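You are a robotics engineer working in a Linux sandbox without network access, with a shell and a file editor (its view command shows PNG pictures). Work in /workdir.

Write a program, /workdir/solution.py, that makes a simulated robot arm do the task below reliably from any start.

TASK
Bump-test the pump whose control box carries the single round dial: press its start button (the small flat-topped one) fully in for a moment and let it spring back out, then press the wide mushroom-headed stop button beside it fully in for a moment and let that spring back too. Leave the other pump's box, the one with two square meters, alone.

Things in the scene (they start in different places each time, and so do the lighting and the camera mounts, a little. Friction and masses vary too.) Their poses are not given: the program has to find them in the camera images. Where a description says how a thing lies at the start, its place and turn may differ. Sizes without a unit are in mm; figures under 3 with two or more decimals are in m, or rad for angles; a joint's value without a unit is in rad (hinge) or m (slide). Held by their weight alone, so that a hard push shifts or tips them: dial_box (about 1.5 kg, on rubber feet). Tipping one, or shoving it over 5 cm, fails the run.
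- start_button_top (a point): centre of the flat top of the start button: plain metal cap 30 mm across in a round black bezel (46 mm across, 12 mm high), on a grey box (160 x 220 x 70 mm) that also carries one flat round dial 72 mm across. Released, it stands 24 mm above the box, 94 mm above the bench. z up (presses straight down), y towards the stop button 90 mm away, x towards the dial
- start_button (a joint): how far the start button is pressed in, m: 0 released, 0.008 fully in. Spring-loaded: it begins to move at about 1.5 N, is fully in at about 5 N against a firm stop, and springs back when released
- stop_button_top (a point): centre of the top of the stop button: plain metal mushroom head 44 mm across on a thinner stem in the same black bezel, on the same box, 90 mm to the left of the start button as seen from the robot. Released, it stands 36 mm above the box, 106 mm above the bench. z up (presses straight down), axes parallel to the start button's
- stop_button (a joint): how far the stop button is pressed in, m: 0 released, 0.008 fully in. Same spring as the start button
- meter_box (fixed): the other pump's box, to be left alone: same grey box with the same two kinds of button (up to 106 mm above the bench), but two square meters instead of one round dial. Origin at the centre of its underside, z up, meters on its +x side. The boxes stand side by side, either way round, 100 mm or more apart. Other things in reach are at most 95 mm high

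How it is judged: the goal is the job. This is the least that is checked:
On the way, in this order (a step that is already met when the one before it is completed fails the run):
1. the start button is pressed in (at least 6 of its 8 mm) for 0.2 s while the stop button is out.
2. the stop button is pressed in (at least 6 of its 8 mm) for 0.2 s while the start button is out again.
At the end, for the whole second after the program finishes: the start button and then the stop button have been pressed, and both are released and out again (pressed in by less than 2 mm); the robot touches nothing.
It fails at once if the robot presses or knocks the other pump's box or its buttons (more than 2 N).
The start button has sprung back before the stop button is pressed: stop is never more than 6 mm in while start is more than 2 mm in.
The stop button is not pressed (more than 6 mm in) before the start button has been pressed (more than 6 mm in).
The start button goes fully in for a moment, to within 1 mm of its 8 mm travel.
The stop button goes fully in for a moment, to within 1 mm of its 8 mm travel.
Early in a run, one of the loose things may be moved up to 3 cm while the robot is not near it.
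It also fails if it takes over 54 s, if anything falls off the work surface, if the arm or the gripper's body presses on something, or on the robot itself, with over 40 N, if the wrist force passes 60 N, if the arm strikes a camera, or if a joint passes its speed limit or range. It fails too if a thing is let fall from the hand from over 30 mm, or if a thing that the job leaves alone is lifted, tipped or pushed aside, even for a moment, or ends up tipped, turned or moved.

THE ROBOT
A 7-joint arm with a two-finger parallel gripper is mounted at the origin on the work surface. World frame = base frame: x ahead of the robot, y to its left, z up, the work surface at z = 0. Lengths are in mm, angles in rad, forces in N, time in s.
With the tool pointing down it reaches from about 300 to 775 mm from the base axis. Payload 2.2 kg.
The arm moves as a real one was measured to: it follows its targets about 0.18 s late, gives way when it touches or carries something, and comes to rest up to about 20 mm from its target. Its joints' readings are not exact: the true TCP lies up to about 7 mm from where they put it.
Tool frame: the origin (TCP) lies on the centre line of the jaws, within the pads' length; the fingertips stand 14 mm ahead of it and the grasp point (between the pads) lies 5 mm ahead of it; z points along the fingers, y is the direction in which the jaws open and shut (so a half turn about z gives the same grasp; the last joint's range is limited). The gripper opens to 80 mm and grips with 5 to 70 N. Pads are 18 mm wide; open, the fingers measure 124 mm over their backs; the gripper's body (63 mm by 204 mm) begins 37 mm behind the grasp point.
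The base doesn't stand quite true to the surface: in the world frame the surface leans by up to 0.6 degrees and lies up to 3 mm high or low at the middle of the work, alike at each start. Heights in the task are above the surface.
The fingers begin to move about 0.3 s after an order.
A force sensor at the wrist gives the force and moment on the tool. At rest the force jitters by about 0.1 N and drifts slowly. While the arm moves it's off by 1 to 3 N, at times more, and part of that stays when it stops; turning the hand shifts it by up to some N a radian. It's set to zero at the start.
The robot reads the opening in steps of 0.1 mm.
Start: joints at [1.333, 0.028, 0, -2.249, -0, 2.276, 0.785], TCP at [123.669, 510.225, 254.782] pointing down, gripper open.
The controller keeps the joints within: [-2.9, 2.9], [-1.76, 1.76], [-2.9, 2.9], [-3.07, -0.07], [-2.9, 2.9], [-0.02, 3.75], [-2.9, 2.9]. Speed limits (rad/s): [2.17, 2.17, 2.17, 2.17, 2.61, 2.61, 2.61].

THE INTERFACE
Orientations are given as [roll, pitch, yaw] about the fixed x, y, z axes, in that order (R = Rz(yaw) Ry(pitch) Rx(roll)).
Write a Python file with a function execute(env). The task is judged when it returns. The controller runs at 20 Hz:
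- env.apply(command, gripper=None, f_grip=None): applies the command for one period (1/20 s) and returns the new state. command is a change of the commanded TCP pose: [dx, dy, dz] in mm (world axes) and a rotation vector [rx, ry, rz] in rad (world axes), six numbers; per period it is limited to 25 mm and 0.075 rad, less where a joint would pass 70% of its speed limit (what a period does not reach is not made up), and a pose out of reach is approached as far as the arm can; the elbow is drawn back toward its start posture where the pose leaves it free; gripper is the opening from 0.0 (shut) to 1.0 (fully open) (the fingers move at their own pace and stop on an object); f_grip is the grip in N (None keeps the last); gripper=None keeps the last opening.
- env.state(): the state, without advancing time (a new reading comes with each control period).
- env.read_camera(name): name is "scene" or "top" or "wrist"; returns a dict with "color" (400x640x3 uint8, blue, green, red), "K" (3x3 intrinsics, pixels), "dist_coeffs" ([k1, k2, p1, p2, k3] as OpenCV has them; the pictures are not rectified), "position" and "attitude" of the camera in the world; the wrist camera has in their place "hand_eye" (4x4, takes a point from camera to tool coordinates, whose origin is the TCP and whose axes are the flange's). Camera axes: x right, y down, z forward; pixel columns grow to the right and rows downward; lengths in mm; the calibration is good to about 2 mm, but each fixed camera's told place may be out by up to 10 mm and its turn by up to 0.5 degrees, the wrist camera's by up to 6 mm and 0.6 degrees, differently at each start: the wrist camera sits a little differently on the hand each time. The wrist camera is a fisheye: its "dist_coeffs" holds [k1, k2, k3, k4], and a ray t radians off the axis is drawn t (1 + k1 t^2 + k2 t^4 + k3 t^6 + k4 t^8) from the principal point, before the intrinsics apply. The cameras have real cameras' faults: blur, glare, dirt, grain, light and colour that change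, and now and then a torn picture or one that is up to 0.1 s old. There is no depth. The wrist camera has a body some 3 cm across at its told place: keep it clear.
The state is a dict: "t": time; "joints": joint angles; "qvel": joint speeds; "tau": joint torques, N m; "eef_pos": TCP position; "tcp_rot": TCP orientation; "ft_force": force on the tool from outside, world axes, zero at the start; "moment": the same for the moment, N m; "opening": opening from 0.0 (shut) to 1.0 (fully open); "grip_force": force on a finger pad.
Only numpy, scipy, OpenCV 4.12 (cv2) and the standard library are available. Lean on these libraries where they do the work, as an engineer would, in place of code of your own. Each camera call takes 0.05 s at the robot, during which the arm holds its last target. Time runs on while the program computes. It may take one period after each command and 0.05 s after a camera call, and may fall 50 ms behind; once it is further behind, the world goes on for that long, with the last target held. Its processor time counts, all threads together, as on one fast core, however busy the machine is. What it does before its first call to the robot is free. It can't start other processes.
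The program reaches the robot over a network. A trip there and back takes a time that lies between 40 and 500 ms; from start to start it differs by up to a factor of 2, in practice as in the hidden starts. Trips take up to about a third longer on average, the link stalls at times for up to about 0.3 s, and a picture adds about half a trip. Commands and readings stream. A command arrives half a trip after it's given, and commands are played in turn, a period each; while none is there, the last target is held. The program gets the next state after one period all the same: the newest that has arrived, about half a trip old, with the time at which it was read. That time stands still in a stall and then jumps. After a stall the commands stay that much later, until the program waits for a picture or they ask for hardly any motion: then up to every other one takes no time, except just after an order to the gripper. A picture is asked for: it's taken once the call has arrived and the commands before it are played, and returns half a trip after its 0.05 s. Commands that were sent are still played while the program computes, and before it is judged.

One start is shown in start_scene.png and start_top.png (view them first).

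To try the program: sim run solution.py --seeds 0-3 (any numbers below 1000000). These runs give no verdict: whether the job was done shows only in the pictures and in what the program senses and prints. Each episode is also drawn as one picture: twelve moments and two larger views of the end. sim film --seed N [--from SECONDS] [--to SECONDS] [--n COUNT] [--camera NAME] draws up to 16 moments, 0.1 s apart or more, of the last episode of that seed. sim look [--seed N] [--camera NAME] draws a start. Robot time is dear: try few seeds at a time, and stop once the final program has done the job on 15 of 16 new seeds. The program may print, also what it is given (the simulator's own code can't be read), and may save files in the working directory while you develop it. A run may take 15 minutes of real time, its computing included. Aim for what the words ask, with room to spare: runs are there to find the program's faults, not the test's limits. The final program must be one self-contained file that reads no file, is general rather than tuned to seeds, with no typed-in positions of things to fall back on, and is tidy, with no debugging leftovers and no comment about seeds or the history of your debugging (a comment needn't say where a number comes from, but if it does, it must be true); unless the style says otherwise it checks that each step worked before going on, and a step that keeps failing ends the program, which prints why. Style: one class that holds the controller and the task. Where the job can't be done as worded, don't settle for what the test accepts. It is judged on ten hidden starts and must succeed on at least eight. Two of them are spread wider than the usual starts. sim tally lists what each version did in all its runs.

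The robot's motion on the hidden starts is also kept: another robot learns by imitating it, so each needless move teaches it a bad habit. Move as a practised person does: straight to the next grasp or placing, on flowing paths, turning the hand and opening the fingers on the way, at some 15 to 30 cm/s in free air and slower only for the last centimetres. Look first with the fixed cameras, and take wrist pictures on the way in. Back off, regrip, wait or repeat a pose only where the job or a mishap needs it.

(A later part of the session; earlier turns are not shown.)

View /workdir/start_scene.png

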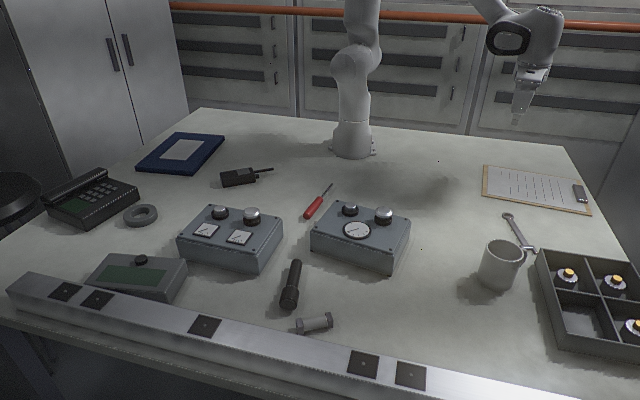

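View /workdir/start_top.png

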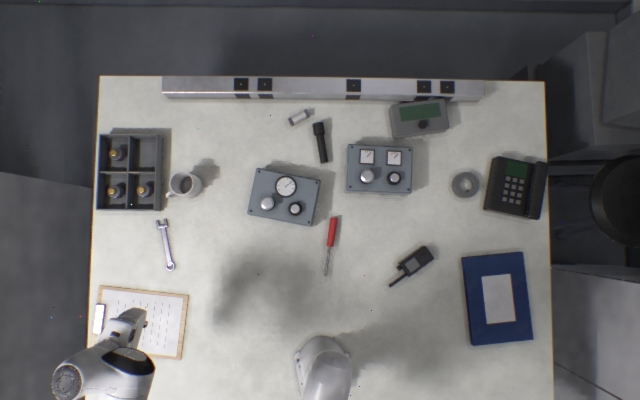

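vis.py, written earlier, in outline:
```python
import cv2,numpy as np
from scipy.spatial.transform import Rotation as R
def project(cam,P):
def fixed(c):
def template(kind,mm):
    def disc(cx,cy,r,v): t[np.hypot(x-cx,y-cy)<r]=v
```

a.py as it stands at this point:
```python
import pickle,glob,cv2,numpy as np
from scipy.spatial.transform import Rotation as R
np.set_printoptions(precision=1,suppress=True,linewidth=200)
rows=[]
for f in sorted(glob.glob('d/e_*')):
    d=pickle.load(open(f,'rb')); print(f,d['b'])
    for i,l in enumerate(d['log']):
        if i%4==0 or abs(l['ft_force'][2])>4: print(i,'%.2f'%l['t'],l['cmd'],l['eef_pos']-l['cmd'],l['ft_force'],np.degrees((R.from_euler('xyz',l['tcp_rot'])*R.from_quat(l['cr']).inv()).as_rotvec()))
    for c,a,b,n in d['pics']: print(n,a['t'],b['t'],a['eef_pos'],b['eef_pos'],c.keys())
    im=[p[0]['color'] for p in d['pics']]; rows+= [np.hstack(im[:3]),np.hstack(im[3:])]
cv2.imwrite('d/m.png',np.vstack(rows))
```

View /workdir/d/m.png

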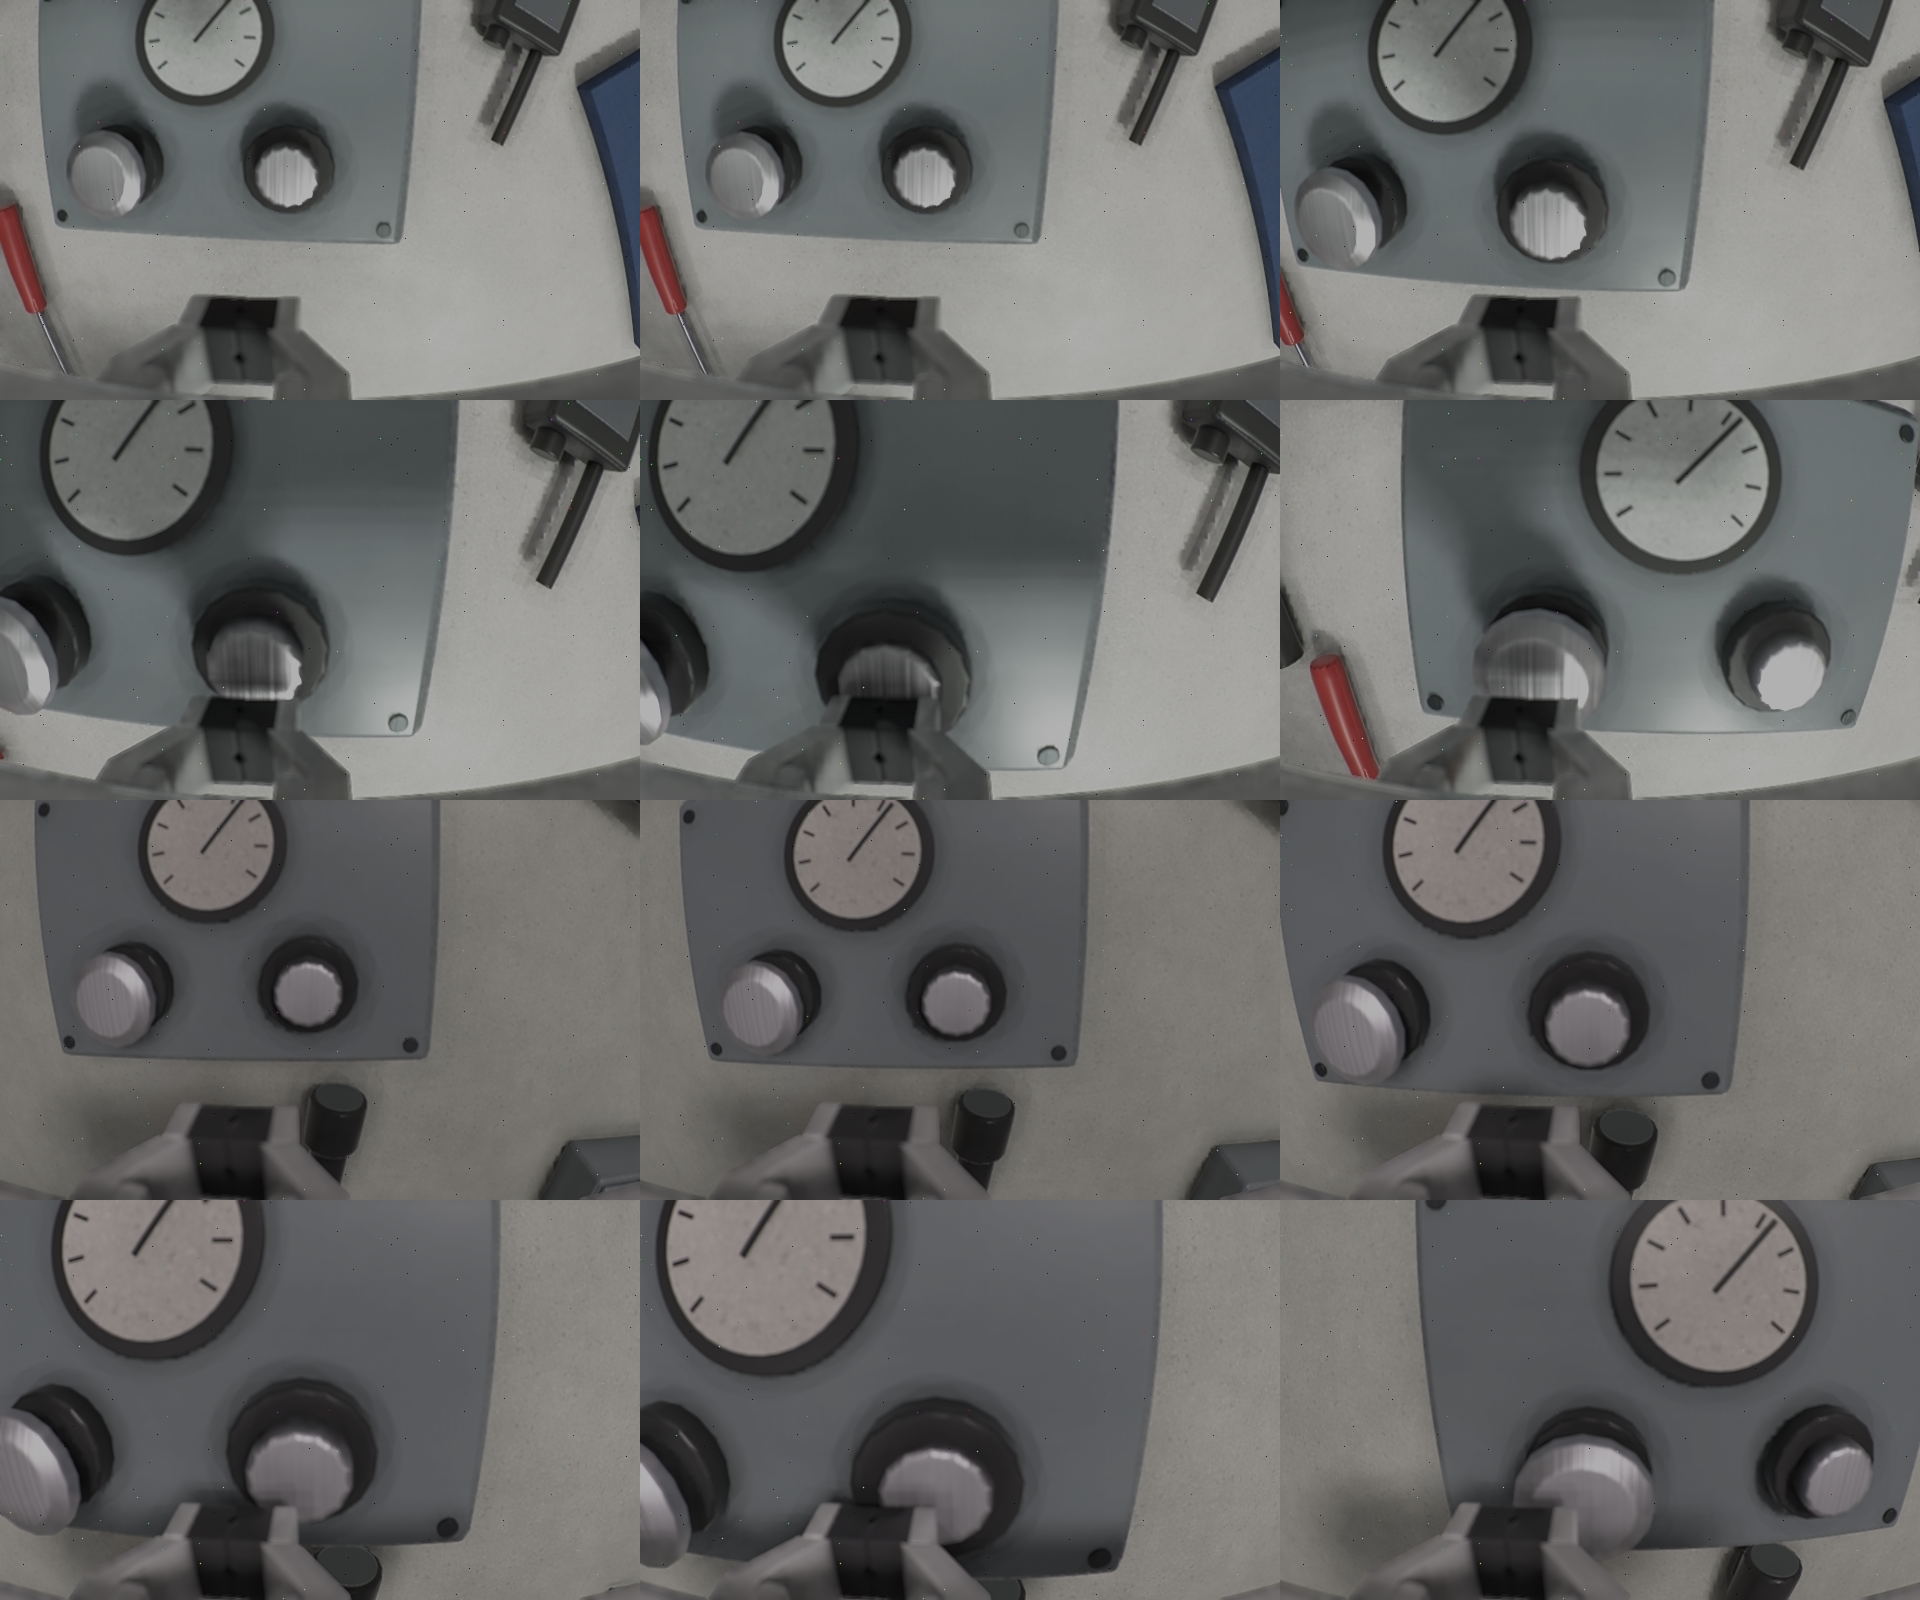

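```bash
cd /workdir; cat > cal.py <<'E'
import pickle,glob,cv2,numpy as np
from scipy.spatial.transform import Rotation as R
from scipy.optimize import least_squares
from scipy.ndimage import map_coordinates
from vis import project
np.set_printoptions(precision=2,suppress=True,linewidth=200)
def wcam(c,s):
    Rt=R.from_euler('xyz',s['tcp_rot']).as_matrix();H=np.array(c['hand_eye'])
    return dict(img=cv2.cvtColor(c['color'],cv2.COLOR_BGR2GRAY).astype('f4'),K=np.array(c['K']),d=np.array(c['dist_coeffs']),p=s['eef_pos']+Rt@H[:3,3],R=Rt@H[:3,:3],fish=True)
names='dx rf ro zd bx rb rc rh zh lx ly'.split(); g0=np.array([35,31,36,76,-30,23,15,22,100,80,110.])
def model(g,pose,cam):
    dx,rf,ro,zd,bx,rb,rc,rh,zh,lx,ly=g; Rz=R.from_euler('z',pose[3]).as_matrix(); c=(cam['p']-pose[:3])@Rz
    P=[];N=[];S=[]
    for cx,cy,r,z0,z1,s in [(dx,0,rf,zd,zd,-1),(dx,0,ro,70,zd,1),(bx,-45,rb,70,82,1),(bx,-45,rc,94,94,-1),(bx,45,rh,zh,zh,-1),(bx,45,rb,70,82,2)]:
        a=np.arange(40)*np.pi/20+.01;n=np.c_[np.cos(a),np.sin(a),0*a];p=n*r+[cx,cy,0]
        p[:,2]=np.where(((c-p)*n).sum(1)>0,z0,z1)
        if s==2: k=(a<.3)|(a>4.9);p,n,s=p[k],n[k],1
        P+=[p];N+=[n*s]
    u=np.linspace(-.9,.9,20)
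    for s in(-1,1):
        P+=[np.c_[u*lx,0*u+s*ly,0*u+70]];N+=[np.tile([0,s,0],(20,1))]
    P+=[np.c_[0*u-lx,u*ly,0*u+70]];N+=[np.tile([-1,0,0],(20,1))]
    return np.vstack(P)@Rz.T+pose[:3],np.vstack(N)@Rz.T
V=[];poses=[]
for f,off in zip(sorted(glob.glob('d/e_*')),([0,-3],[5,-15])):
    d=pickle.load(open(f,'rb'));x,y,a=d['r']['dial'][:3]
    for i in (0,1,2,3,5): V.append(wcam(d['pics'][i][0],d['pics'][i][2]));poses.append([x+off[0],y+off[1],0,np.radians(a)])
poses=np.array(poses,float);g=g0.copy()
for it,w in enumerate((9,6,4,3,2,2,2,2)):
    M=[]
    for c,p in zip(V,poses):
        P,N=model(g,p,c);t=np.arange(-w,w+.01,.2);uv=project(c,P[:,None]+N[:,None]*t[:,None])
        im=np.log(cv2.GaussianBlur(c['img'],None,1.2)+10)
        v=map_coordinates(im,[uv[...,1],uv[...,0]],order=1,cval=np.nan);gr=np.nan_to_num(np.gradient(v,axis=1));k=gr.argmax(1)
        ok=(gr.max(1)>.015)&np.isfinite(v).all(1);e=uv[np.arange(len(k)),k];n=uv[:,-1]-uv[:,0];tg=np.linalg.norm(n,axis=1);M.append((ok,e,n/tg[:,None]))
    free=it>=3
    def res(z):
        gg=z[:len(g)] if free else g
        r=[((project(c,model(gg,p,c)[0])-e)*n).sum(1)[ok] for c,p,(ok,e,n) in zip(V,z[len(g):].reshape(-1,4),M)]
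        return np.concatenate(r+[(z[:len(g)]-g0)*np.array([.1,.1,3,.1,.1,10,.1,.1,.1,3,3])])
    o=least_squares(res,np.r_[g,poses.ravel()],loss='cauchy',x_scale='jac',max_nfev=12);g=o.x[:len(g)];poses=o.x[len(g):].reshape(-1,4)
    print(dict(zip(names,g.round(1).tolist())),np.median(abs(o.fun)))
print(poses*[1,1,1,57.3])
ims=[]
for c,p in zip(V,poses):
    im=cv2.cvtColor(c['img'].astype('u1'),cv2.COLOR_GRAY2BGR)
    for u in project(c,model(g,p,c)[0]):cv2.circle(im,tuple(np.round(u).astype(int)),1,(0,0,255),-1)
    ims.append(im)
cv2.imwrite('d/m.png',np.vstack([np.hstack([ims[i] for i in r]) for r in((0,2,4),(5,7,9))]))
E
python3 cal.py
```

View /workdir/d/m.png

```text
{'dx': 35.0, 'rf': 31.0, 'ro': 36.0, 'zd': 76.0, 'bx': -30.0, 'rb': 23.0, 'rc': 15.0, 'rh': 22.0, 'zh': 100.0, 'lx': 80.0, 'ly': 110.0} 3.3079240390154387
{'dx': 35.0, 'rf': 31.0, 'ro': 36.0, 'zd': 76.0, 'bx': -30.0, 'rb': 23.0, 'rc': 15.0, 'rh': 22.0, 'zh': 100.0, 'lx': 80.0, 'ly': 110.0} 2.116828325384549
{'dx': 35.0, 'rf': 31.0, 'ro': 36.0, 'zd': 76.0, 'bx': -30.0, 'rb': 23.0, 'rc': 15.0, 'rh': 22.0, 'zh': 100.0, 'lx': 80.0, 'ly': 110.0} 1.8229314299554895
{'dx': 36.8, 'rf': 30.4, 'ro': 35.5, 'zd': 75.4, 'bx': -29.2, 'rb': 22.3, 'rc': 14.4, 'rh': 21.8, 'zh': 95.6, 'lx': 77.5, 'ly': 107.0} 0.6229289003570537
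{'dx': 38.5, 'rf': 30.5, 'ro': 35.7, 'zd': 74.3, 'bx': -27.4, 'rb': 22.1, 'rc': 14.2, 'rh': 21.8, 'zh': 95.0, 'lx': 75.2, 'ly': 106.7} 0.5357750928342203
{'dx': 39.4, 'rf': 30.5, 'ro': 35.6, 'zd': 74.6, 'bx': -26.5, 'rb': 22.1, 'rc': 14.3, 'rh': 21.8, 'zh': 95.1, 'lx': 74.0, 'ly': 106.7} 0.5132596972249988
{'dx': 40.6, 'rf': 30.5, 'ro': 35.6, 'zd': 74.5, 'bx': -25.3, 'rb': 22.1, 'rc': 14.3, 'rh': 21.8, 'zh': 95.0, 'lx': 72.7, 'ly': 106.7} 0.5011983398066866
{'dx': 41.5, 'rf': 30.5, 'ro': 35.6, 'zd': 74.6, 'bx': -24.4, 'rb': 22.1, 'rc': 14.3, 'rh': 21.8, 'zh': 95.1, 'lx': 71.8, 'ly': 106.7} 0.505243115785388
[[ 429.26 -249.38    0.53  -26.8 ]
 [ 428.82 -249.02    0.4   -26.64]
 [ 429.49 -247.94   -0.02  -26.5 ]
 [ 429.8  -247.11   -0.65  -26.42]
 [ 421.82 -248.29    3.83  -26.96]
 [ 708.59  149.82   12.19   19.51]
 [ 707.15  147.62   12.04   19.55]
 [ 707.2   148.49   11.63   19.67]
 [ 706.92  149.57   10.96   19.69]
 [ 707.93  149.67   13.5    19.34]]
```

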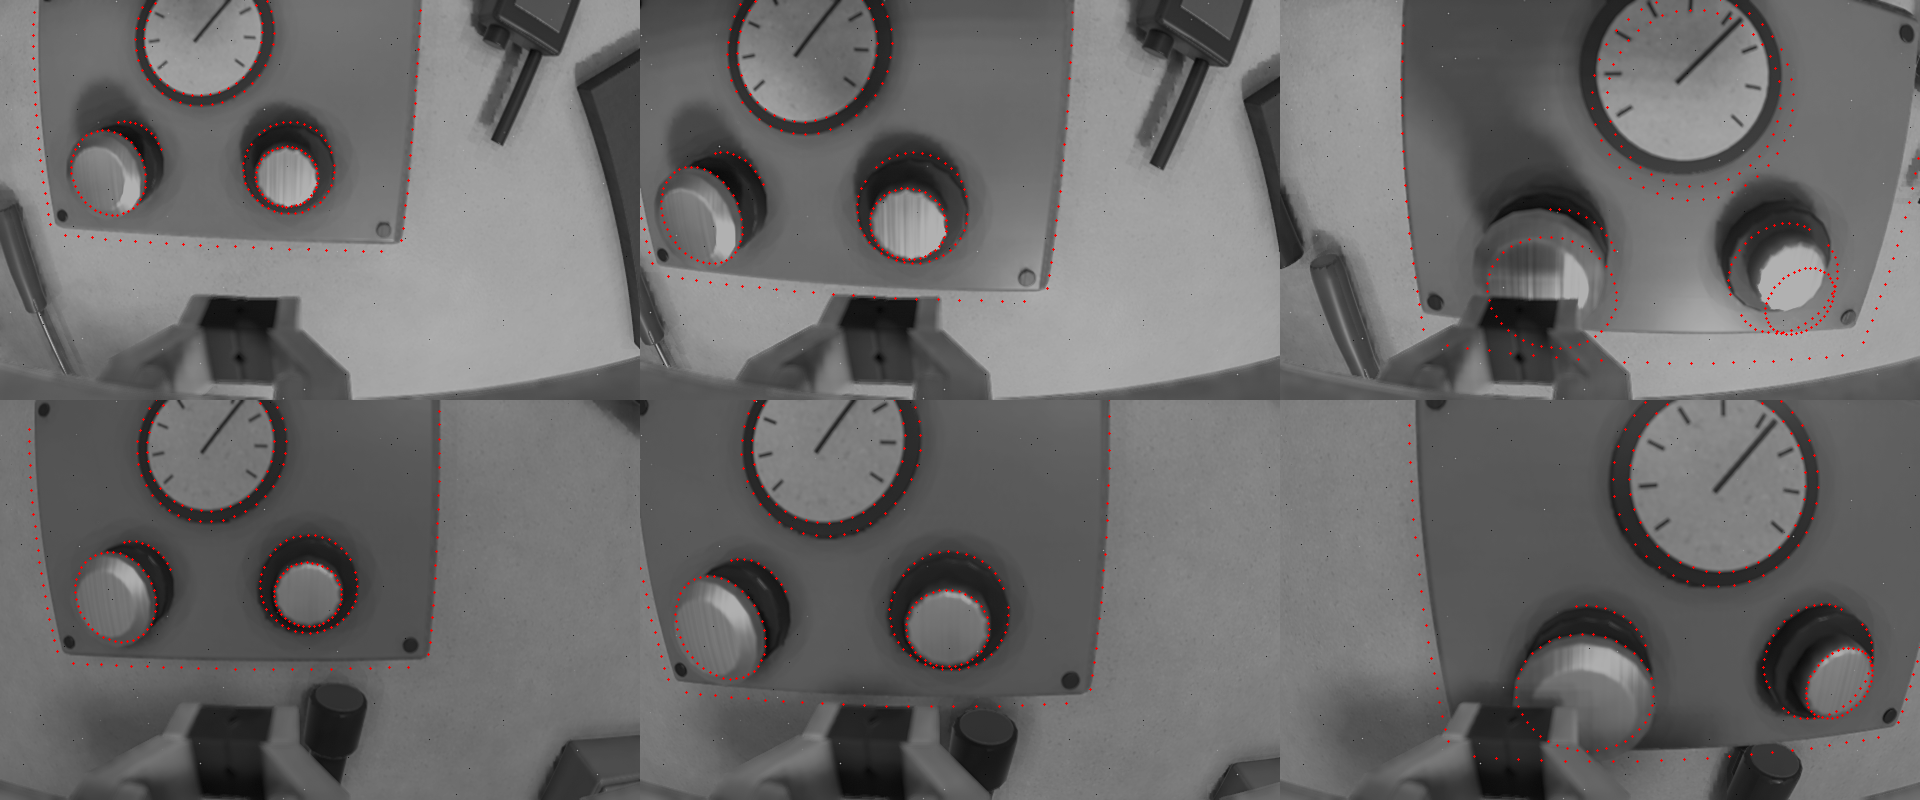

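```bash
cd /workdir; python3 - <<'E'
s=open('cal.py').read()
s=s.replace("zh lx ly'.split(); g0=np.array([35,31,36,76,-30,23,15,22,100,80,110.])","zh lx ly zh1'.split(); g0=np.array([33,31,36,75,-35,23,15,22,95,80,110.,101])")
s=s.replace("zh,lx,ly=g","zh,lx,ly,zh1=g").replace("rh,zh,zh,-1","rh,zh,zh1,-1").replace("[.1,.1,3,.1,.1,10,.1,.1,.1,3,3]","[.1,.1,3,.1,.1,3,.1,.1,.1,100,3,.1]")
s=s.replace("([0,-3],[5,-15])","([10,-7],[13,-10])").replace("(0,1,2,3,5)","(0,1,2,3,5)").replace("(9,6,4,3,2,2,2,2)","(9,6,4,4,4,3,3,2,2,2)").replace("max_nfev=12","max_nfev=25").replace("np.radians(a)])","np.radians(a+(-2.5 if a<0 else 1.5))])")
open('cal.py','w').write(s)
E
python3 cal.py
```

View /workdir/d/m.png

```text
{'dx': 33.0, 'rf': 31.0, 'ro': 36.0, 'zd': 75.0, 'bx': -35.0, 'rb': 23.0, 'rc': 15.0, 'rh': 22.0, 'zh': 95.0, 'lx': 80.0, 'ly': 110.0, 'zh1': 101.0} 1.4732461134556982
{'dx': 33.0, 'rf': 31.0, 'ro': 36.0, 'zd': 75.0, 'bx': -35.0, 'rb': 23.0, 'rc': 15.0, 'rh': 22.0, 'zh': 95.0, 'lx': 80.0, 'ly': 110.0, 'zh1': 101.0} 1.3846084779832775
{'dx': 33.0, 'rf': 31.0, 'ro': 36.0, 'zd': 75.0, 'bx': -35.0, 'rb': 23.0, 'rc': 15.0, 'rh': 22.0, 'zh': 95.0, 'lx': 80.0, 'ly': 110.0, 'zh1': 101.0} 1.279509210538979
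{'dx': 27.6, 'rf': 30.5, 'ro': 35.6, 'zd': 75.7, 'bx': -38.8, 'rb': 22.2, 'rc': 14.3, 'rh': 21.4, 'zh': 95.4, 'lx': 81.1, 'ly': 106.8, 'zh1': 96.5} 0.6329545242988848
{'dx': 28.1, 'rf': 30.5, 'ro': 35.5, 'zd': 75.2, 'bx': -37.9, 'rb': 22.1, 'rc': 14.2, 'rh': 21.7, 'zh': 95.2, 'lx': 80.0, 'ly': 106.6, 'zh1': 95.3} 0.6410720839660824
{'dx': 28.1, 'rf': 30.5, 'ro': 35.5, 'zd': 75.3, 'bx': -37.9, 'rb': 22.1, 'rc': 14.2, 'rh': 21.7, 'zh': 95.2, 'lx': 80.0, 'ly': 106.6, 'zh1': 95.5} 0.5907406847619447
{'dx': 28.2, 'rf': 30.5, 'ro': 35.5, 'zd': 75.3, 'bx': -37.8, 'rb': 22.1, 'rc': 14.2, 'rh': 21.7, 'zh': 95.3, 'lx': 80.0, 'ly': 106.6, 'zh1': 95.6} 0.5667722271716987
{'dx': 28.1, 'rf': 30.5, 'ro': 35.6, 'zd': 75.1, 'bx': -37.9, 'rb': 22.1, 'rc': 14.2, 'rh': 21.7, 'zh': 95.1, 'lx': 80.0, 'ly': 106.6, 'zh1': 95.4} 0.5417199886782174
{'dx': 28.1, 'rf': 30.5, 'ro': 35.6, 'zd': 75.2, 'bx': -37.8, 'rb': 22.1, 'rc': 14.2, 'rh': 21.7, 'zh': 95.1, 'lx': 80.0, 'ly': 106.7, 'zh1': 95.6} 0.520908029667129
{'dx': 28.1, 'rf': 30.5, 'ro': 35.6, 'zd': 75.1, 'bx': -37.9, 'rb': 22.1, 'rc': 14.2, 'rh': 21.7, 'zh': 95.1, 'lx': 80.0, 'ly': 106.6, 'zh1': 95.5} 0.5353405431736498
[[ 441.18 -255.55    0.59  -26.87]
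 [ 440.79 -255.13    0.47  -26.74]
 [ 441.53 -254.01   -0.33  -26.68]
 [ 441.86 -253.21   -0.89  -26.6 ]
 [ 442.99 -254.28   -0.21  -26.73]
 [ 721.26  154.23   12.13   19.47]
 [ 719.87  152.05   12.02   19.43]
 [ 719.94  152.94   11.5    19.52]
 [ 719.69  154.01   10.9    19.53]
 [ 720.64  154.08   13.12   19.38]]
```

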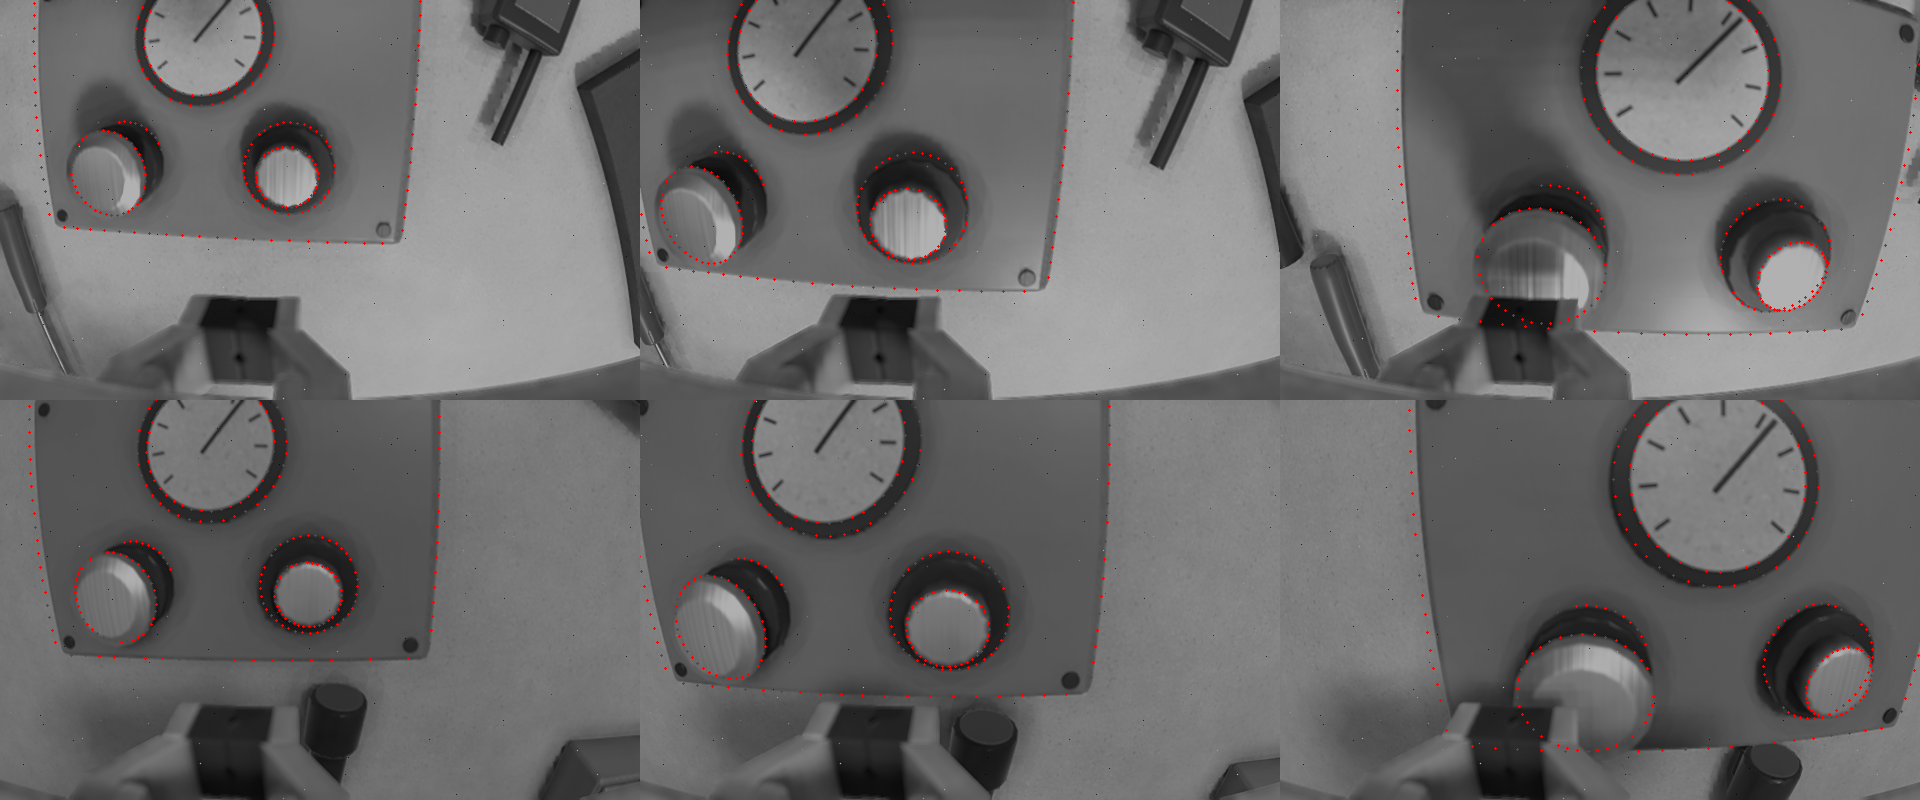

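```bash
cd /workdir; cat > solution.py <<'E'
"""Bump-test the pump whose control box carries the round dial.

A fixed camera finds the box, the wrist camera refines its pose on the way in,
and the shut fingertips press start and then stop, each down to its felt stop.

Lengths are in mm, angles in rad, forces in N.  A box pose is [x, y, z, yaw]:
the point of the box's underside below the start button, with the box's x axis
towards the dial and its y axis towards the stop button.
"""
from types import SimpleNamespace

import cv2
import numpy as np
from scipy.interpolate import BSpline
from scipy.ndimage import map_coordinates, maximum_filter
from scipy.optimize import least_squares
from scipy.spatial.transform import Rotation

PERIOD = 0.05
UP = np.array([0.0, 0.0, 1.0])
FINGERTIP = 14.0            # ahead of the TCP
GRIP = 10.0

# The box, in its own frame.
LID_Z = 70.0
LID_X, LID_Y = (-42.0, 111.0), (-61.5, 151.5)
DIAL = (66.0, 45.0)
DIAL_FACE_RADIUS = 30.5
BUTTONS = {"start": (0.0, 0.0, 94.0), "stop": (0.0, 90.0, 106.0)}
BUTTON_TRAVEL = 8.0
# Round outlines: centre, radius, lower and upper z, +1 if darker inside or -1 if brighter.
OUTLINES = (
    (DIAL, DIAL_FACE_RADIUS, 75.0, 75.0, -1),       # dial face
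    (DIAL, 36.0, 70.0, 75.0, +1),                   # dial rim
    ((0.0, 0.0), 22.5, 70.0, 82.0, +1),             # start bezel
    ((0.0, 0.0), 14.5, 94.0, 94.0, -1),             # start cap
    ((0.0, 90.0), 22.0, 96.0, 96.0, -1),            # mushroom head
)

# Vision.
WORK_AREA = ((200.0, -600.0), (920.0, 600.0))
FIXED_MATCH = 0.45          # least edge agreement that counts as the box
WRIST_MATCH = 0.35
WRIST_SEARCH = 57.0         # covers the fixed camera's error and a nudged box

# Motion; heights are of the fingertips above a button's top.
LOOK_HEIGHT = 90.0
CLEAR_HEIGHT = 45.0
SLOW_HEIGHT = 18.0
TRAVEL_SPEED, NEAR_SPEED, TOUCH_SPEED, PRESS_SPEED = 280.0, 160.0, 30.0, 15.0

# Pressing.
TOUCH_FORCE = 1.0
FIRM_FORCE = 8.0            # a button is fully in at about 5 N
HOLD_TIME = 0.25
HEIGHT_TOLERANCE = 11.0
MAX_PUSH = 55.0             # deepest target below a button's top; the arm gives way
ATTEMPTS = 3


class BumpTest:
    """The arm's controller and the task."""

    def __init__(self, env):
        self.env = env
        self.state = env.state()
        self.target = np.array(self.state["eef_pos"], float)
        self.attitude = Rotation.from_euler("xyz", self.state["tcp_rot"])
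        self.sag = np.zeros(3)      # where the arm comes to rest, less its target
        self.free_force = 0.0       # vertical force reading with nothing touched
        self.box = None

    # ---------------------------------------------------------------- task

    def run(self):
        self.box = self.find_box()
        self.travel_to_box()
        self.refine_box()
        for name in ("start", "stop"):
            self.bump(name)
        self.withdraw()
        print("Done: start and then stop were pressed fully in and released.")

    def travel_to_box(self):
        """Swing round the base and come down to look at the start button."""
        goal = self.above("start", LOOK_HEIGHT)
        height = max(self.target[2], goal[2] + 50.0)
        ends = np.array([self.target[:2], goal[:2]])
        middle = ends.mean(axis=0)
        middle *= max(1.0, 0.95 * np.linalg.norm(ends, axis=1).min() / np.linalg.norm(middle))
        self.glide([[*middle, height], [*goal[:2], height], goal], TRAVEL_SPEED,
                   attitude=Rotation.from_euler("xyz", [np.pi, 0.0, self.box[3]]))

    def bump(self, name):
        """Press one button fully in; after a miss, look again and retry."""
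        for attempt in range(1, ATTEMPTS + 1):
            self.approach(name)
            fault = self.press(name)
            if fault is None:
                return
            print(f"The {name} button was not pressed home: {fault}.")
            self.glide([self.straight_up(name, CLEAR_HEIGHT), self.above(name, LOOK_HEIGHT)],
                       NEAR_SPEED)
            if attempt < ATTEMPTS:
                self.refine_box()
        raise RuntimeError(f"{ATTEMPTS} tries at the {name} button failed")

    def approach(self, name):
        """Arrive just over a button, heading straight down at touching speed."""
        over = self.above(name, CLEAR_HEIGHT)
        if self.target[2] < over[2]:
            lead_in = [self.straight_up(name, 0.0), self.straight_up(name, CLEAR_HEIGHT)]
        else:
            lead_in = [[*over[:2], (self.target[2] + over[2]) / 2]]
        self.glide([*lead_in, over, self.above(name, SLOW_HEIGHT)], NEAR_SPEED,
                   end_speed=TOUCH_SPEED)

    def press(self, name):
        """Push down until the button stands firm.  Returns what went wrong, or None."""
        top = self.button_tcp(name)
        floor = self.above(name, -MAX_PUSH)[2]
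        free, touch_z, firm_since = [], None, None
        deadline = self.state["t"] + 8.0
        while self.state["t"] < deadline:
            t, z, fz = self.state["t"], self.state["eef_pos"][2], self.state["ft_force"][2]
            if z - top[2] > HEIGHT_TOLERANCE:
                free.append(fz)
                self.free_force = np.median(free[-7:])
            force = fz - self.free_force
            if force < TOUCH_FORCE or touch_z is None:
                touch_z = z
            if force < FIRM_FORCE:
                firm_since = None
            elif firm_since is None:
                firm_since = t
            elif t - firm_since >= HOLD_TIME:
                return self.judge_press(touch_z - z, top[2] - z)
            if top[2] - z > BUTTON_TRAVEL + HEIGHT_TOLERANCE:
                return "the fingers went past it"
            speed = TOUCH_SPEED if force < 2 * TOUCH_FORCE else PRESS_SPEED
            if firm_since is not None or self.target[2] <= floor:
                speed = 0.0
            self.step(self.target - UP * speed * PERIOD)
        return "no firm stop was felt"

    @staticmethod
    def judge_press(travel, depth):
        """A button gives way before it stands firm, and does so at the expected height."""
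        if travel < BUTTON_TRAVEL / 2:
            return f"it gave way by only {travel:.1f} mm"
        if abs(depth - BUTTON_TRAVEL) > HEIGHT_TOLERANCE:
            return f"the firm stop lay {depth:.1f} mm below its top"
        return None

    def withdraw(self):
        """Lift off the stop button and make sure that the fingers are free."""
        self.glide([self.straight_up("stop", CLEAR_HEIGHT + 15.0)], NEAR_SPEED)
        for _ in range(round(2.0 / PERIOD)):
            height = self.state["eef_pos"][2] - self.button_tcp("stop")[2]
            if height > SLOW_HEIGHT and self.state["ft_force"][2] - self.free_force < 4.0:
                return
            self.step(self.target)
        raise RuntimeError("the fingers did not come free of the stop button")

    # -------------------------------------------------------------- motion

    def button_tcp(self, name):
        """TCP position at which the fingertips rest on a released button."""
        turn = Rotation.from_euler("z", self.box[3])
        return self.box[:3] + turn.apply(BUTTONS[name]) + UP * FINGERTIP

    def above(self, name, height):
        """Target that brings the fingertips to a height over a button."""
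        return self.button_tcp(name) + UP * height - self.sag

    def straight_up(self, name, height):
        """The present target, raised to a height relative to a button."""
        return np.array([*self.target[:2], self.above(name, height)[2]])

    def step(self, target, attitude=None):
        """Send one period's target, with the fingers shut."""
        attitude = self.attitude if attitude is None else attitude
        command = np.r_[target - self.target, (attitude * self.attitude.inv()).as_rotvec()]
        self.state = self.env.apply(command, gripper=0.0, f_grip=GRIP)
        self.target, self.attitude = np.array(target, float), attitude

    def glide(self, waypoints, speed, end_speed=0.0, attitude=None):
        """Follow a path that rounds off the waypoints and ends on the last one."""
        points = np.array([self.target, *waypoints], float)
        degree = min(2, len(points) - 1)
        knots = np.r_[[0.0] * degree, np.linspace(0, 1, len(points) - degree + 1), [1.0] * degree]
        path = BSpline(knots, points, degree)(np.linspace(0, 1, 300))
        along = np.r_[0.0, np.cumsum(np.linalg.norm(np.diff(path, axis=0), axis=1))]
        first = self.attitude
        turn = np.zeros(3) if attitude is None else (attitude * first.inv()).as_rotvec()
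        for share in self.progress(along[-1], speed, end_speed):
            target = np.array([np.interp(share * along[-1], along, axis) for axis in path.T])
            self.step(target, Rotation.from_rotvec(turn * share) * first)

    @staticmethod
    def progress(length, speed, end_speed):
        """Share of a path covered after each period, with smooth speed ramps."""
        rise, fall = speed / 500.0, speed / 280.0
        duration = max(length / speed + (rise + fall * (1 - end_speed / speed)) / 2, rise + fall)
        count = int(np.ceil(duration / PERIOD))
        t = (np.arange(count) + 0.5) * PERIOD
        ramps = np.clip([t / rise, (count * PERIOD - t) / fall], 0.0, 1.0)
        speed_up, slow_down = ramps ** 2 * (3 - 2 * ramps)
        covered = np.cumsum(speed_up * (end_speed + (speed - end_speed) * slow_down))
        return covered / covered[-1]

    # -------------------------------------------------------------- vision

    def find_box(self):
        """Pose of the dial box from a fixed camera."""
        for camera in ("top", "scene") * ATTEMPTS:
            pose, match = self.search_work_area(self.take_picture(camera))
            if match >= FIXED_MATCH:
                return pose
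        raise RuntimeError("the fixed cameras show no box with a round dial")

    def refine_box(self):
        """Correct the box's pose with the wrist camera, rising for a wider view if need be."""
        for attempt in range(ATTEMPTS + 1):
            if attempt >= 2:
                self.glide([self.target + UP * 40.0], NEAR_SPEED)
            pose, match = self.search_near(self.take_picture("wrist"), self.box)
            if match >= WRIST_MATCH:
                break
        else:
            raise RuntimeError("the wrist camera does not show the dial box")
        if self.state["opening"] > 0.1:
            raise RuntimeError("the fingers did not shut")
        self.box = pose
        self.sag = self.state["eef_pos"] - self.target
        self.free_force = self.state["ft_force"][2]

    def take_picture(self, camera):
        """A grey picture with its lens model and its camera's pose in the world."""
        shot = self.env.read_camera(camera)
        self.state = self.env.state()
        if camera == "wrist":
            tool = Rotation.from_euler("xyz", self.state["tcp_rot"]).as_matrix()
            hand_eye = np.asarray(shot["hand_eye"])
            eye, axes = self.state["eef_pos"] + tool @ hand_eye[:3, 3], tool @ hand_eye[:3, :3]
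        else:
            eye = np.asarray(shot["position"], float)
            axes = Rotation.from_euler("xyz", shot["attitude"]).as_matrix()
        return SimpleNamespace(
            grey=cv2.cvtColor(shot["color"], cv2.COLOR_BGR2GRAY), eye=eye, axes=axes,
            K=np.asarray(shot["K"], float), distortion=np.asarray(shot["dist_coeffs"], float),
            lens=cv2.fisheye if camera == "wrist" else cv2)

    def search_work_area(self, picture):
        """Try the box at every turn about each dial-like spot; returns the best pose and match."""
        plan = self.plan_view(picture, *WORK_AREA, pitch=2.5, blur=2.0)
        reach = int(DIAL_FACE_RADIUS / plan.pitch) + 3
        offsets = np.mgrid[-reach:reach + 1, -reach:reach + 1][::-1].transpose(1, 2, 0) * plan.pitch
        radius = np.maximum(np.linalg.norm(offsets, axis=2, keepdims=True), 1.0)
        ring = -offsets / radius * np.exp(-((radius - DIAL_FACE_RADIUS) / plan.pitch) ** 2)
        roundness = cv2.matchTemplate(plan.edges, ring.astype(np.float32), cv2.TM_CCORR)
        rows, columns = np.nonzero(roundness == maximum_filter(roundness, 2 * reach))
        yaws = np.radians(np.arange(-90, 91, 4))
        to_dial = Rotation.from_euler("z", yaws[:, None]).apply([*DIAL, 0.0])
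        found = []
        for i in np.argsort(-roundness[rows, columns])[:5]:
            seen = plan.corner + (np.array([columns[i], rows[i]]) + reach) * plan.pitch
            dial = seen + (plan.eye[:2] - seen) * (OUTLINES[0][3] - LID_Z) / (plan.eye[2] - LID_Z)
            poses = np.c_[np.r_[dial, 0.0] - to_dial, yaws]
            found.append(poses[np.argmax(self.agreement(plan, poses))])
        pose = self.fit(plan, found[np.argmax(self.agreement(plan, np.array(found)))], False)
        return pose, self.agreement(plan, pose[None])[0]

    def search_near(self, picture, guess):
        """Find the box close to a guessed pose; returns its pose and match."""
        centre = guess[:2] + Rotation.from_euler("z", guess[3]).apply([30.0, 45.0, 0.0])[:2]
        plan = self.plan_view(picture, centre - 190.0, centre + 190.0, pitch=1.0, blur=2.0)
        shifts = np.arange(-WRIST_SEARCH, WRIST_SEARCH + 1, 3.0)
        shifts = np.stack(np.meshgrid(shifts, shifts), axis=-1).reshape(-1, 2)
        pose = guess
        for turns in (np.radians([-6, 0, 6]), np.radians(np.arange(-6, 7, 2))):
            poses = pose + np.c_[np.tile(shifts, (len(turns), 1)), np.zeros(len(turns) * len(shifts)),
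                                 np.repeat(turns, len(shifts))]
            pose = poses[np.argmax(self.agreement(plan, poses, stride=3))]
            shifts = shifts[np.abs(shifts).max(axis=1) <= 6.0] * 0.7
        pose = self.fit(plan, pose, True)
        return pose, self.agreement(plan, pose[None])[0]

    @staticmethod
    def plan_view(picture, low, high, pitch, blur):
        """Redraw a picture on the plane of the lid (columns x, rows y) and find its edges."""
        low, eye = np.asarray(low), picture.eye
        focal, (cx, cy) = (eye[2] - LID_Z) / pitch, (eye[:2] - low) / pitch
        maps = picture.lens.initUndistortRectifyMap(
            picture.K, picture.distortion, np.diag([1.0, 1.0, -1.0]) @ picture.axes,
            np.array([[focal, 0, cx], [0, focal, cy], [0, 0, 1]]),
            tuple(int(n) for n in (high - low) / pitch), cv2.CV_32FC1)
        image = cv2.remap(picture.grey.astype(np.float32), *maps, cv2.INTER_LINEAR,
                          borderValue=np.nan)
        image = np.log(cv2.GaussianBlur(image, None, blur / pitch) + 10.0)
        slope = np.nan_to_num(np.dstack(np.gradient(image, pitch)[::-1]))
        # Strong and moderate edges count alike, whatever the light.
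        edges = slope / np.sqrt((slope ** 2).sum(axis=2, keepdims=True) + 0.02 ** 2)
        return SimpleNamespace(slope=slope, edges=edges.astype(np.float32),
                               corner=low, pitch=pitch, eye=eye)

    @staticmethod
    def outline(plan, poses, stride=1):
        """Plan pixels of the box's edges for each pose, and their dark-to-bright normals."""
        cos, sin = np.cos(poses[:, 3]), np.sin(poses[:, 3])
        turn = np.array([[cos, sin], [-sin, cos]]).transpose(2, 0, 1)
        points, normals, sides, heights = [], [], [], []
        for centre, radius, low, high, sign in OUTLINES:
            angles = np.linspace(0, 2 * np.pi, int(radius * 1.3), endpoint=False)
            outward = np.c_[np.cos(angles), np.sin(angles)]
            points.append(centre + radius * outward)
            normals.append(sign * outward)
            sides.append(outward)
            heights.append(np.tile([low, high], (len(angles), 1)))
        corners = np.array([(LID_X[i], LID_Y[j]) for i, j in ((0, 0), (1, 0), (1, 1), (0, 1))])
        for a, b in zip(corners, np.roll(corners, -1, axis=0)):
            outward = np.tile(np.sign([b[1] - a[1], a[0] - b[0]]), (12, 1))
            points.append(np.linspace(a, b, 14)[1:-1])
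            normals.append(outward)
            sides.append(outward)
            heights.append(np.full((12, 2), LID_Z))
        points, normals, sides, heights = (np.vstack(part)[::stride]
                                           for part in (points, normals, sides, heights))
        from_eye = points @ turn + (poses[:, None, :2] - plan.eye[:2])
        # A cylinder's outline is its foot on the near side and its top on the far side.
        far = np.einsum("pnk,pnk->pn", from_eye, sides @ turn) > 0
        z = np.where(far, heights[:, 1], heights[:, 0]) + poses[:, 2:3]
        seen = plan.eye[:2] + from_eye * ((plan.eye[2] - LID_Z) / (plan.eye[2] - z))[..., None]
        return (seen - plan.corner) / plan.pitch, normals @ turn

    def agreement(self, plan, poses, stride=1):
        """How well the picture's edges match the box at each pose: 0 not at all, 1 wholly."""
        pixels, normals = self.outline(plan, poses, stride)
        edges = cv2.remap(plan.edges, pixels.astype(np.float32), None, cv2.INTER_LINEAR)
        return np.einsum("pnk,pnk->p", edges, normals) / pixels.shape[1]

    def fit(self, plan, pose, fit_height):
        """Pull the box's outline onto the nearest edges."""
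        free = np.array([1.0, 1.0, fit_height, 1.0])
        for reach in (5.0, 3.5, 2.5):
            (pixels,), (normals,) = self.outline(plan, pose[None])
            offsets = np.arange(-reach, reach + 0.1, 0.25) / plan.pitch
            probes = pixels[:, None] + offsets[:, None] * normals[:, None]
            rise = sum(map_coordinates(plan.slope[..., k], probes.T[::-1], order=1) * normals[:, k]
                       for k in range(2))
            best = rise.argmax(axis=0)
            usable = (rise.max(axis=0) > 0.01) & (best > 0) & (best < len(offsets) - 1)
            if usable.sum() < 20:
                break
            edges = probes[np.arange(len(best)), best]

            def misfit(change):
                drawn = self.outline(plan, (pose + change * free)[None])[0][0]
                return ((drawn - edges) * normals).sum(axis=1)[usable]

            change = least_squares(misfit, np.zeros(4), loss="soft_l1", f_scale=0.5,
                                   x_scale=[1, 1, 1, 0.01], max_nfev=6).x
            pose = pose + change * free
        return pose


def execute(env):
    try:
        BumpTest(env).run()
    except RuntimeError as reason:
        print(f"Stopped: {reason}.")
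E
cat > tv.py <<'E'
import pickle,glob,cv2,numpy as np,time,os
import solution as S
cv2.setNumThreads(1);np.set_printoptions(precision=1,suppress=True,linewidth=200)
class E:
    def __init__(s,c,st): s.c=c;s.st=st
    def state(s):return s.st
    def read_camera(s,n):return s.c
if __name__=='__main__':
  g=pickle.load(open(sorted(glob.glob('d/g*.pkl'))[0],'rb'))
  for cam in('top','scene'):
    for s in range(2,50):
        if not os.path.exists(f'd/look_{cam}_{s}.png'):continue
        c=dict(g[cam],color=cv2.imread(f'd/look_{cam}_{s}.png'));b=S.BumpTest(E(c,g['s']));t=time.time()
        pic=b.take_picture(cam);p,m=b.search_work_area(pic);dt=time.time()-t
        # blank the found box, search again -> best false score
        from vis import project
        P=np.array([[x,y,z] for x in(-45,115) for y in(-65,155) for z in (70,106)]);P=S.Rotation.from_euler('z',p[3]).apply(P)+p[:3]
        uv=project(dict(p=pic.eye,R=pic.axes,K=pic.K,d=pic.distortion,fish=False),P)
        cv2.fillConvexPoly(pic.grey,cv2.convexHull(uv.astype('i4')),128)
        print(cam,s,p*[1,1,1,57.3],'%.2f false %.2f  %.2fs'%(m,b.search_work_area(pic)[1],dt))
  rng=np.random.default_rng(0)
  for f in sorted(glob.glob('d/e_*')):
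    d=pickle.load(open(f,'rb'));b=S.BumpTest(E(d['top'],d['log'][0]));p0,m=b.search_work_area(b.take_picture('top'));print(p0*[1,1,1,57.3],m)
    for i in(0,1,2):
        c,_,st,_=d['pics'][i];b=S.BumpTest(E(c,st))
        for k in range(3):
            t=time.time();p,m=b.search_near(b.take_picture('wrist'),p0+k/2*rng.uniform(-1,1,4)*[40,40,0,.1]);print(' ',p*[1,1,1,57.3],'%.2f %.2fs'%(m,time.time()-t))
E
OMP_NUM_THREADS=1 python3 tv.py
```

```text
top 2 [491.5 274.1   0.   -2.1] 0.64 false 0.22  0.05s
top 3 [572.2  71.7   0.  -12.1] 0.59 false 0.10  0.05s
top 4 [ 361.7 -267.6    0.   -29.7] 0.74 false 0.13  0.04s
top 5 [474.1 229.2   0.    3.9] 0.56 false 0.17  0.04s
top 6 [425.2 224.3   0.   17.3] 0.75 false 0.16  0.04s
top 7 [ 534.2 -337.5    0.   -16.4] 0.62 false 0.16  0.04s
top 8 [512.1 294.    0.   26.7] 0.60 false 0.14  0.04s
top 9 [ 521.8 -211.4    0.    29.5] 0.71 false 0.20  0.04s
top 10 [ 558.  -222.     0.   -11.2] 0.72 false 0.23  0.04s
top 11 [454.9 106.8   0.  -47.8] 0.75 false 0.19  0.05s
top 12 [ 399.4 -230.7    0.   -17.5] 0.64 false 0.13  0.04s
top 13 [473.2  53.4   0.  -23.4] 0.67 false 0.20  0.04s
top 14 [ 485.5 -328.5    0.    14.3] 0.63 false 0.12  0.05s
top 15 [455.6 238.5   0.  -18.2] 0.69 false 0.19  0.04s
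top 16 [392.3 302.9   0.   14.9] 0.72 false 0.19  0.04s
top 17 [428.3 148.3   0.  -17.6] 0.59 false 0.15  0.04s
top 18 [ 398.7 -292.3    0.   -17.6] 0.73 false 0.08  0.04s
top 19 [ 517.9 -253.     0.    10. ] 0.66 false 0.20  0.04s
top 20 [ 577.1 -334.8    0.    -1.4] 0.71 false 0.19  0.04s
top 21 [594.7 290.7   0.    8. ] 0.50 false 0.13  0.04s
top 22 [ 546.5 -241.2    0.     3.5] 0.53 false 0.10  0.04s
top 23 [544.3 256.4   0.  -28.8] 0.66 false 0.13  0.04s
top 24 [ 459.9 -341.     0.     3.3] 0.66 false 0.17  0.04s
top 25 [554.6 173.9   0.   -9.9] 0.68 false 0.17  0.04s
top 26 [560.6 149.9   0.   -6.5] 0.77 false 0.07  0.04s
top 27 [ 518.4 -209.3    0.   -31. ] 0.71 false 0.17  0.04s
top 28 [628.3 140.3   0.  -14.1] 0.68 false 0.30  0.04s
top 29 [510.6 105.    0.    4.9] 0.60 false 0.14  0.04s
top 30 [508.7 231.8   0.   -3.6] 0.63 false 0.21  0.04s
top 31 [ 544.2 -357.5    0.     0.4] 0.70 false 0.14  0.04s
top 32 [ 609.8 -116.2    0.   -14.5] 0.59 false 0.15  0.04s
top 33 [ 555.1 -243.2    0.     5.9] 0.45 false 0.34  0.04s
top 34 [599.2 119.8   0.  -30.2] 0.71 false 0.24  0.04s
top 35 [ 550.7 -195.7    0.    27.7] 0.51 false 0.12  0.04s
top 36 [525.1 301.1   0.    4.9] 0.50 false 0.08  0.04s
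top 37 [ 594.8 -310.4    0.    20.2] 0.64 false 0.29  0.04s
top 38 [660.2 156.7   0.   -6.7] 0.61 false 0.15  0.04s
top 39 [ 540.4 -316.8    0.    -4.1] 0.61 false 0.08  0.04s
top 40 [ 516.1 -290.5    0.   -29.4] 0.67 false 0.19  0.04s
top 41 [712.8 112.1   0.   18.5] 0.46 false 0.11  0.04s
top 42 [668.6 241.9   0.   -2.8] 0.53 false 0.16  0.04s
top 43 [577.9  43.7   0.    4.9] 0.50 false 0.19  0.04s
top 44 [470.5 226.5   0.   43.7] 0.60 false 0.11  0.04s
top 45 [501.4 236.7   0.  -26.6] 0.56 false 0.18  0.04s
top 46 [514.6 149.1   0.  -11.6] 0.73 false 0.17  0.04s
top 47 [615.9 289.9   0.   13. ] 0.53 false 0.14  0.04s
top 48 [554.9 208.8   0.   -4.7] 0.50 false 0.10  0.04s
top 49 [450.5 172.1   0.  -17.2] 0.66 false 0.07  0.04s
scene 2 [474.5 272.8   0.   -2.3] 0.60 false 0.28  0.04s
scene 3 [546.2 104.5   0.  -13.1] 0.61 false 0.18  0.04s
scene 4 [ 453.8 -182.5    0.   -90.1] 0.36 false 0.20  0.04s
scene 5 [487.7 225.7   0.    0.9] 0.56 false 0.21  0.04s
scene 6 [445.8 197.    0.   18. ] 0.52 false 0.22  0.04s
scene 7 [ 559.2 -289.5    0.   -14.7] 0.56 false 0.15  0.04s
scene 8 [530.9 276.6   0.   28.5] 0.51 false 0.31  0.04s
scene 9 [ 535.4 -205.8    0.    24.5] 0.55 false 0.17  0.04s
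scene 10 [ 523.8 -235.8    0.   -10.8] 0.56 false 0.13  0.04s
scene 11 [482.9 116.7   0.  -50.4] 0.53 false 0.21  0.04s
scene 12 [ 420.  -202.1    0.   -19.9] 0.57 false 0.22  0.04s
scene 13 [599.2  -7.    0.   72.4] 0.44 false 0.23  0.04s
[ 375.9 -269.     0.   -28.5] 0.742555242902564
  [ 387.  -278.4   -0.1  -26.9] 0.67 0.06s
  [ 387.  -278.5   -0.1  -26.8] 0.67 0.05s
  [ 386.9 -278.4   -0.4  -26.9] 0.68 0.05s
  [ 386.7 -278.2   -0.1  -26.7] 0.67 0.05s
  [ 386.6 -278.1   -0.2  -26.8] 0.67 0.05s
  [ 386.7 -278.2    0.2  -26.8] 0.67 0.05s
  [ 387.4 -277.2   -0.5  -26.8] 0.60 0.05s
  [ 387.5 -277.3   -0.4  -26.7] 0.60 0.05s
  [ 387.4 -277.2   -0.5  -26.8] 0.60 0.05s
[686.1 105.6   0.   20.2] 0.5761994424542445
  [700.2  99.2  11.9  19.3] 0.70 0.06s
  [700.2  99.2  12.   19.4] 0.70 0.06s
  [700.2  99.2  11.8  19.3] 0.70 0.05s
  [698.8  97.1  11.8  19.3] 0.70 0.05s
  [698.7  97.1  11.7  19.3] 0.71 0.05s
  [698.8  97.1  11.7  19.3] 0.71 0.05s
  [699.   98.   11.2  19.3] 0.63 0.05s
  [698.9  97.9  11.2  19.4] 0.63 0.05s
  [699.   97.9  11.2  19.4] 0.63 0.05s
```

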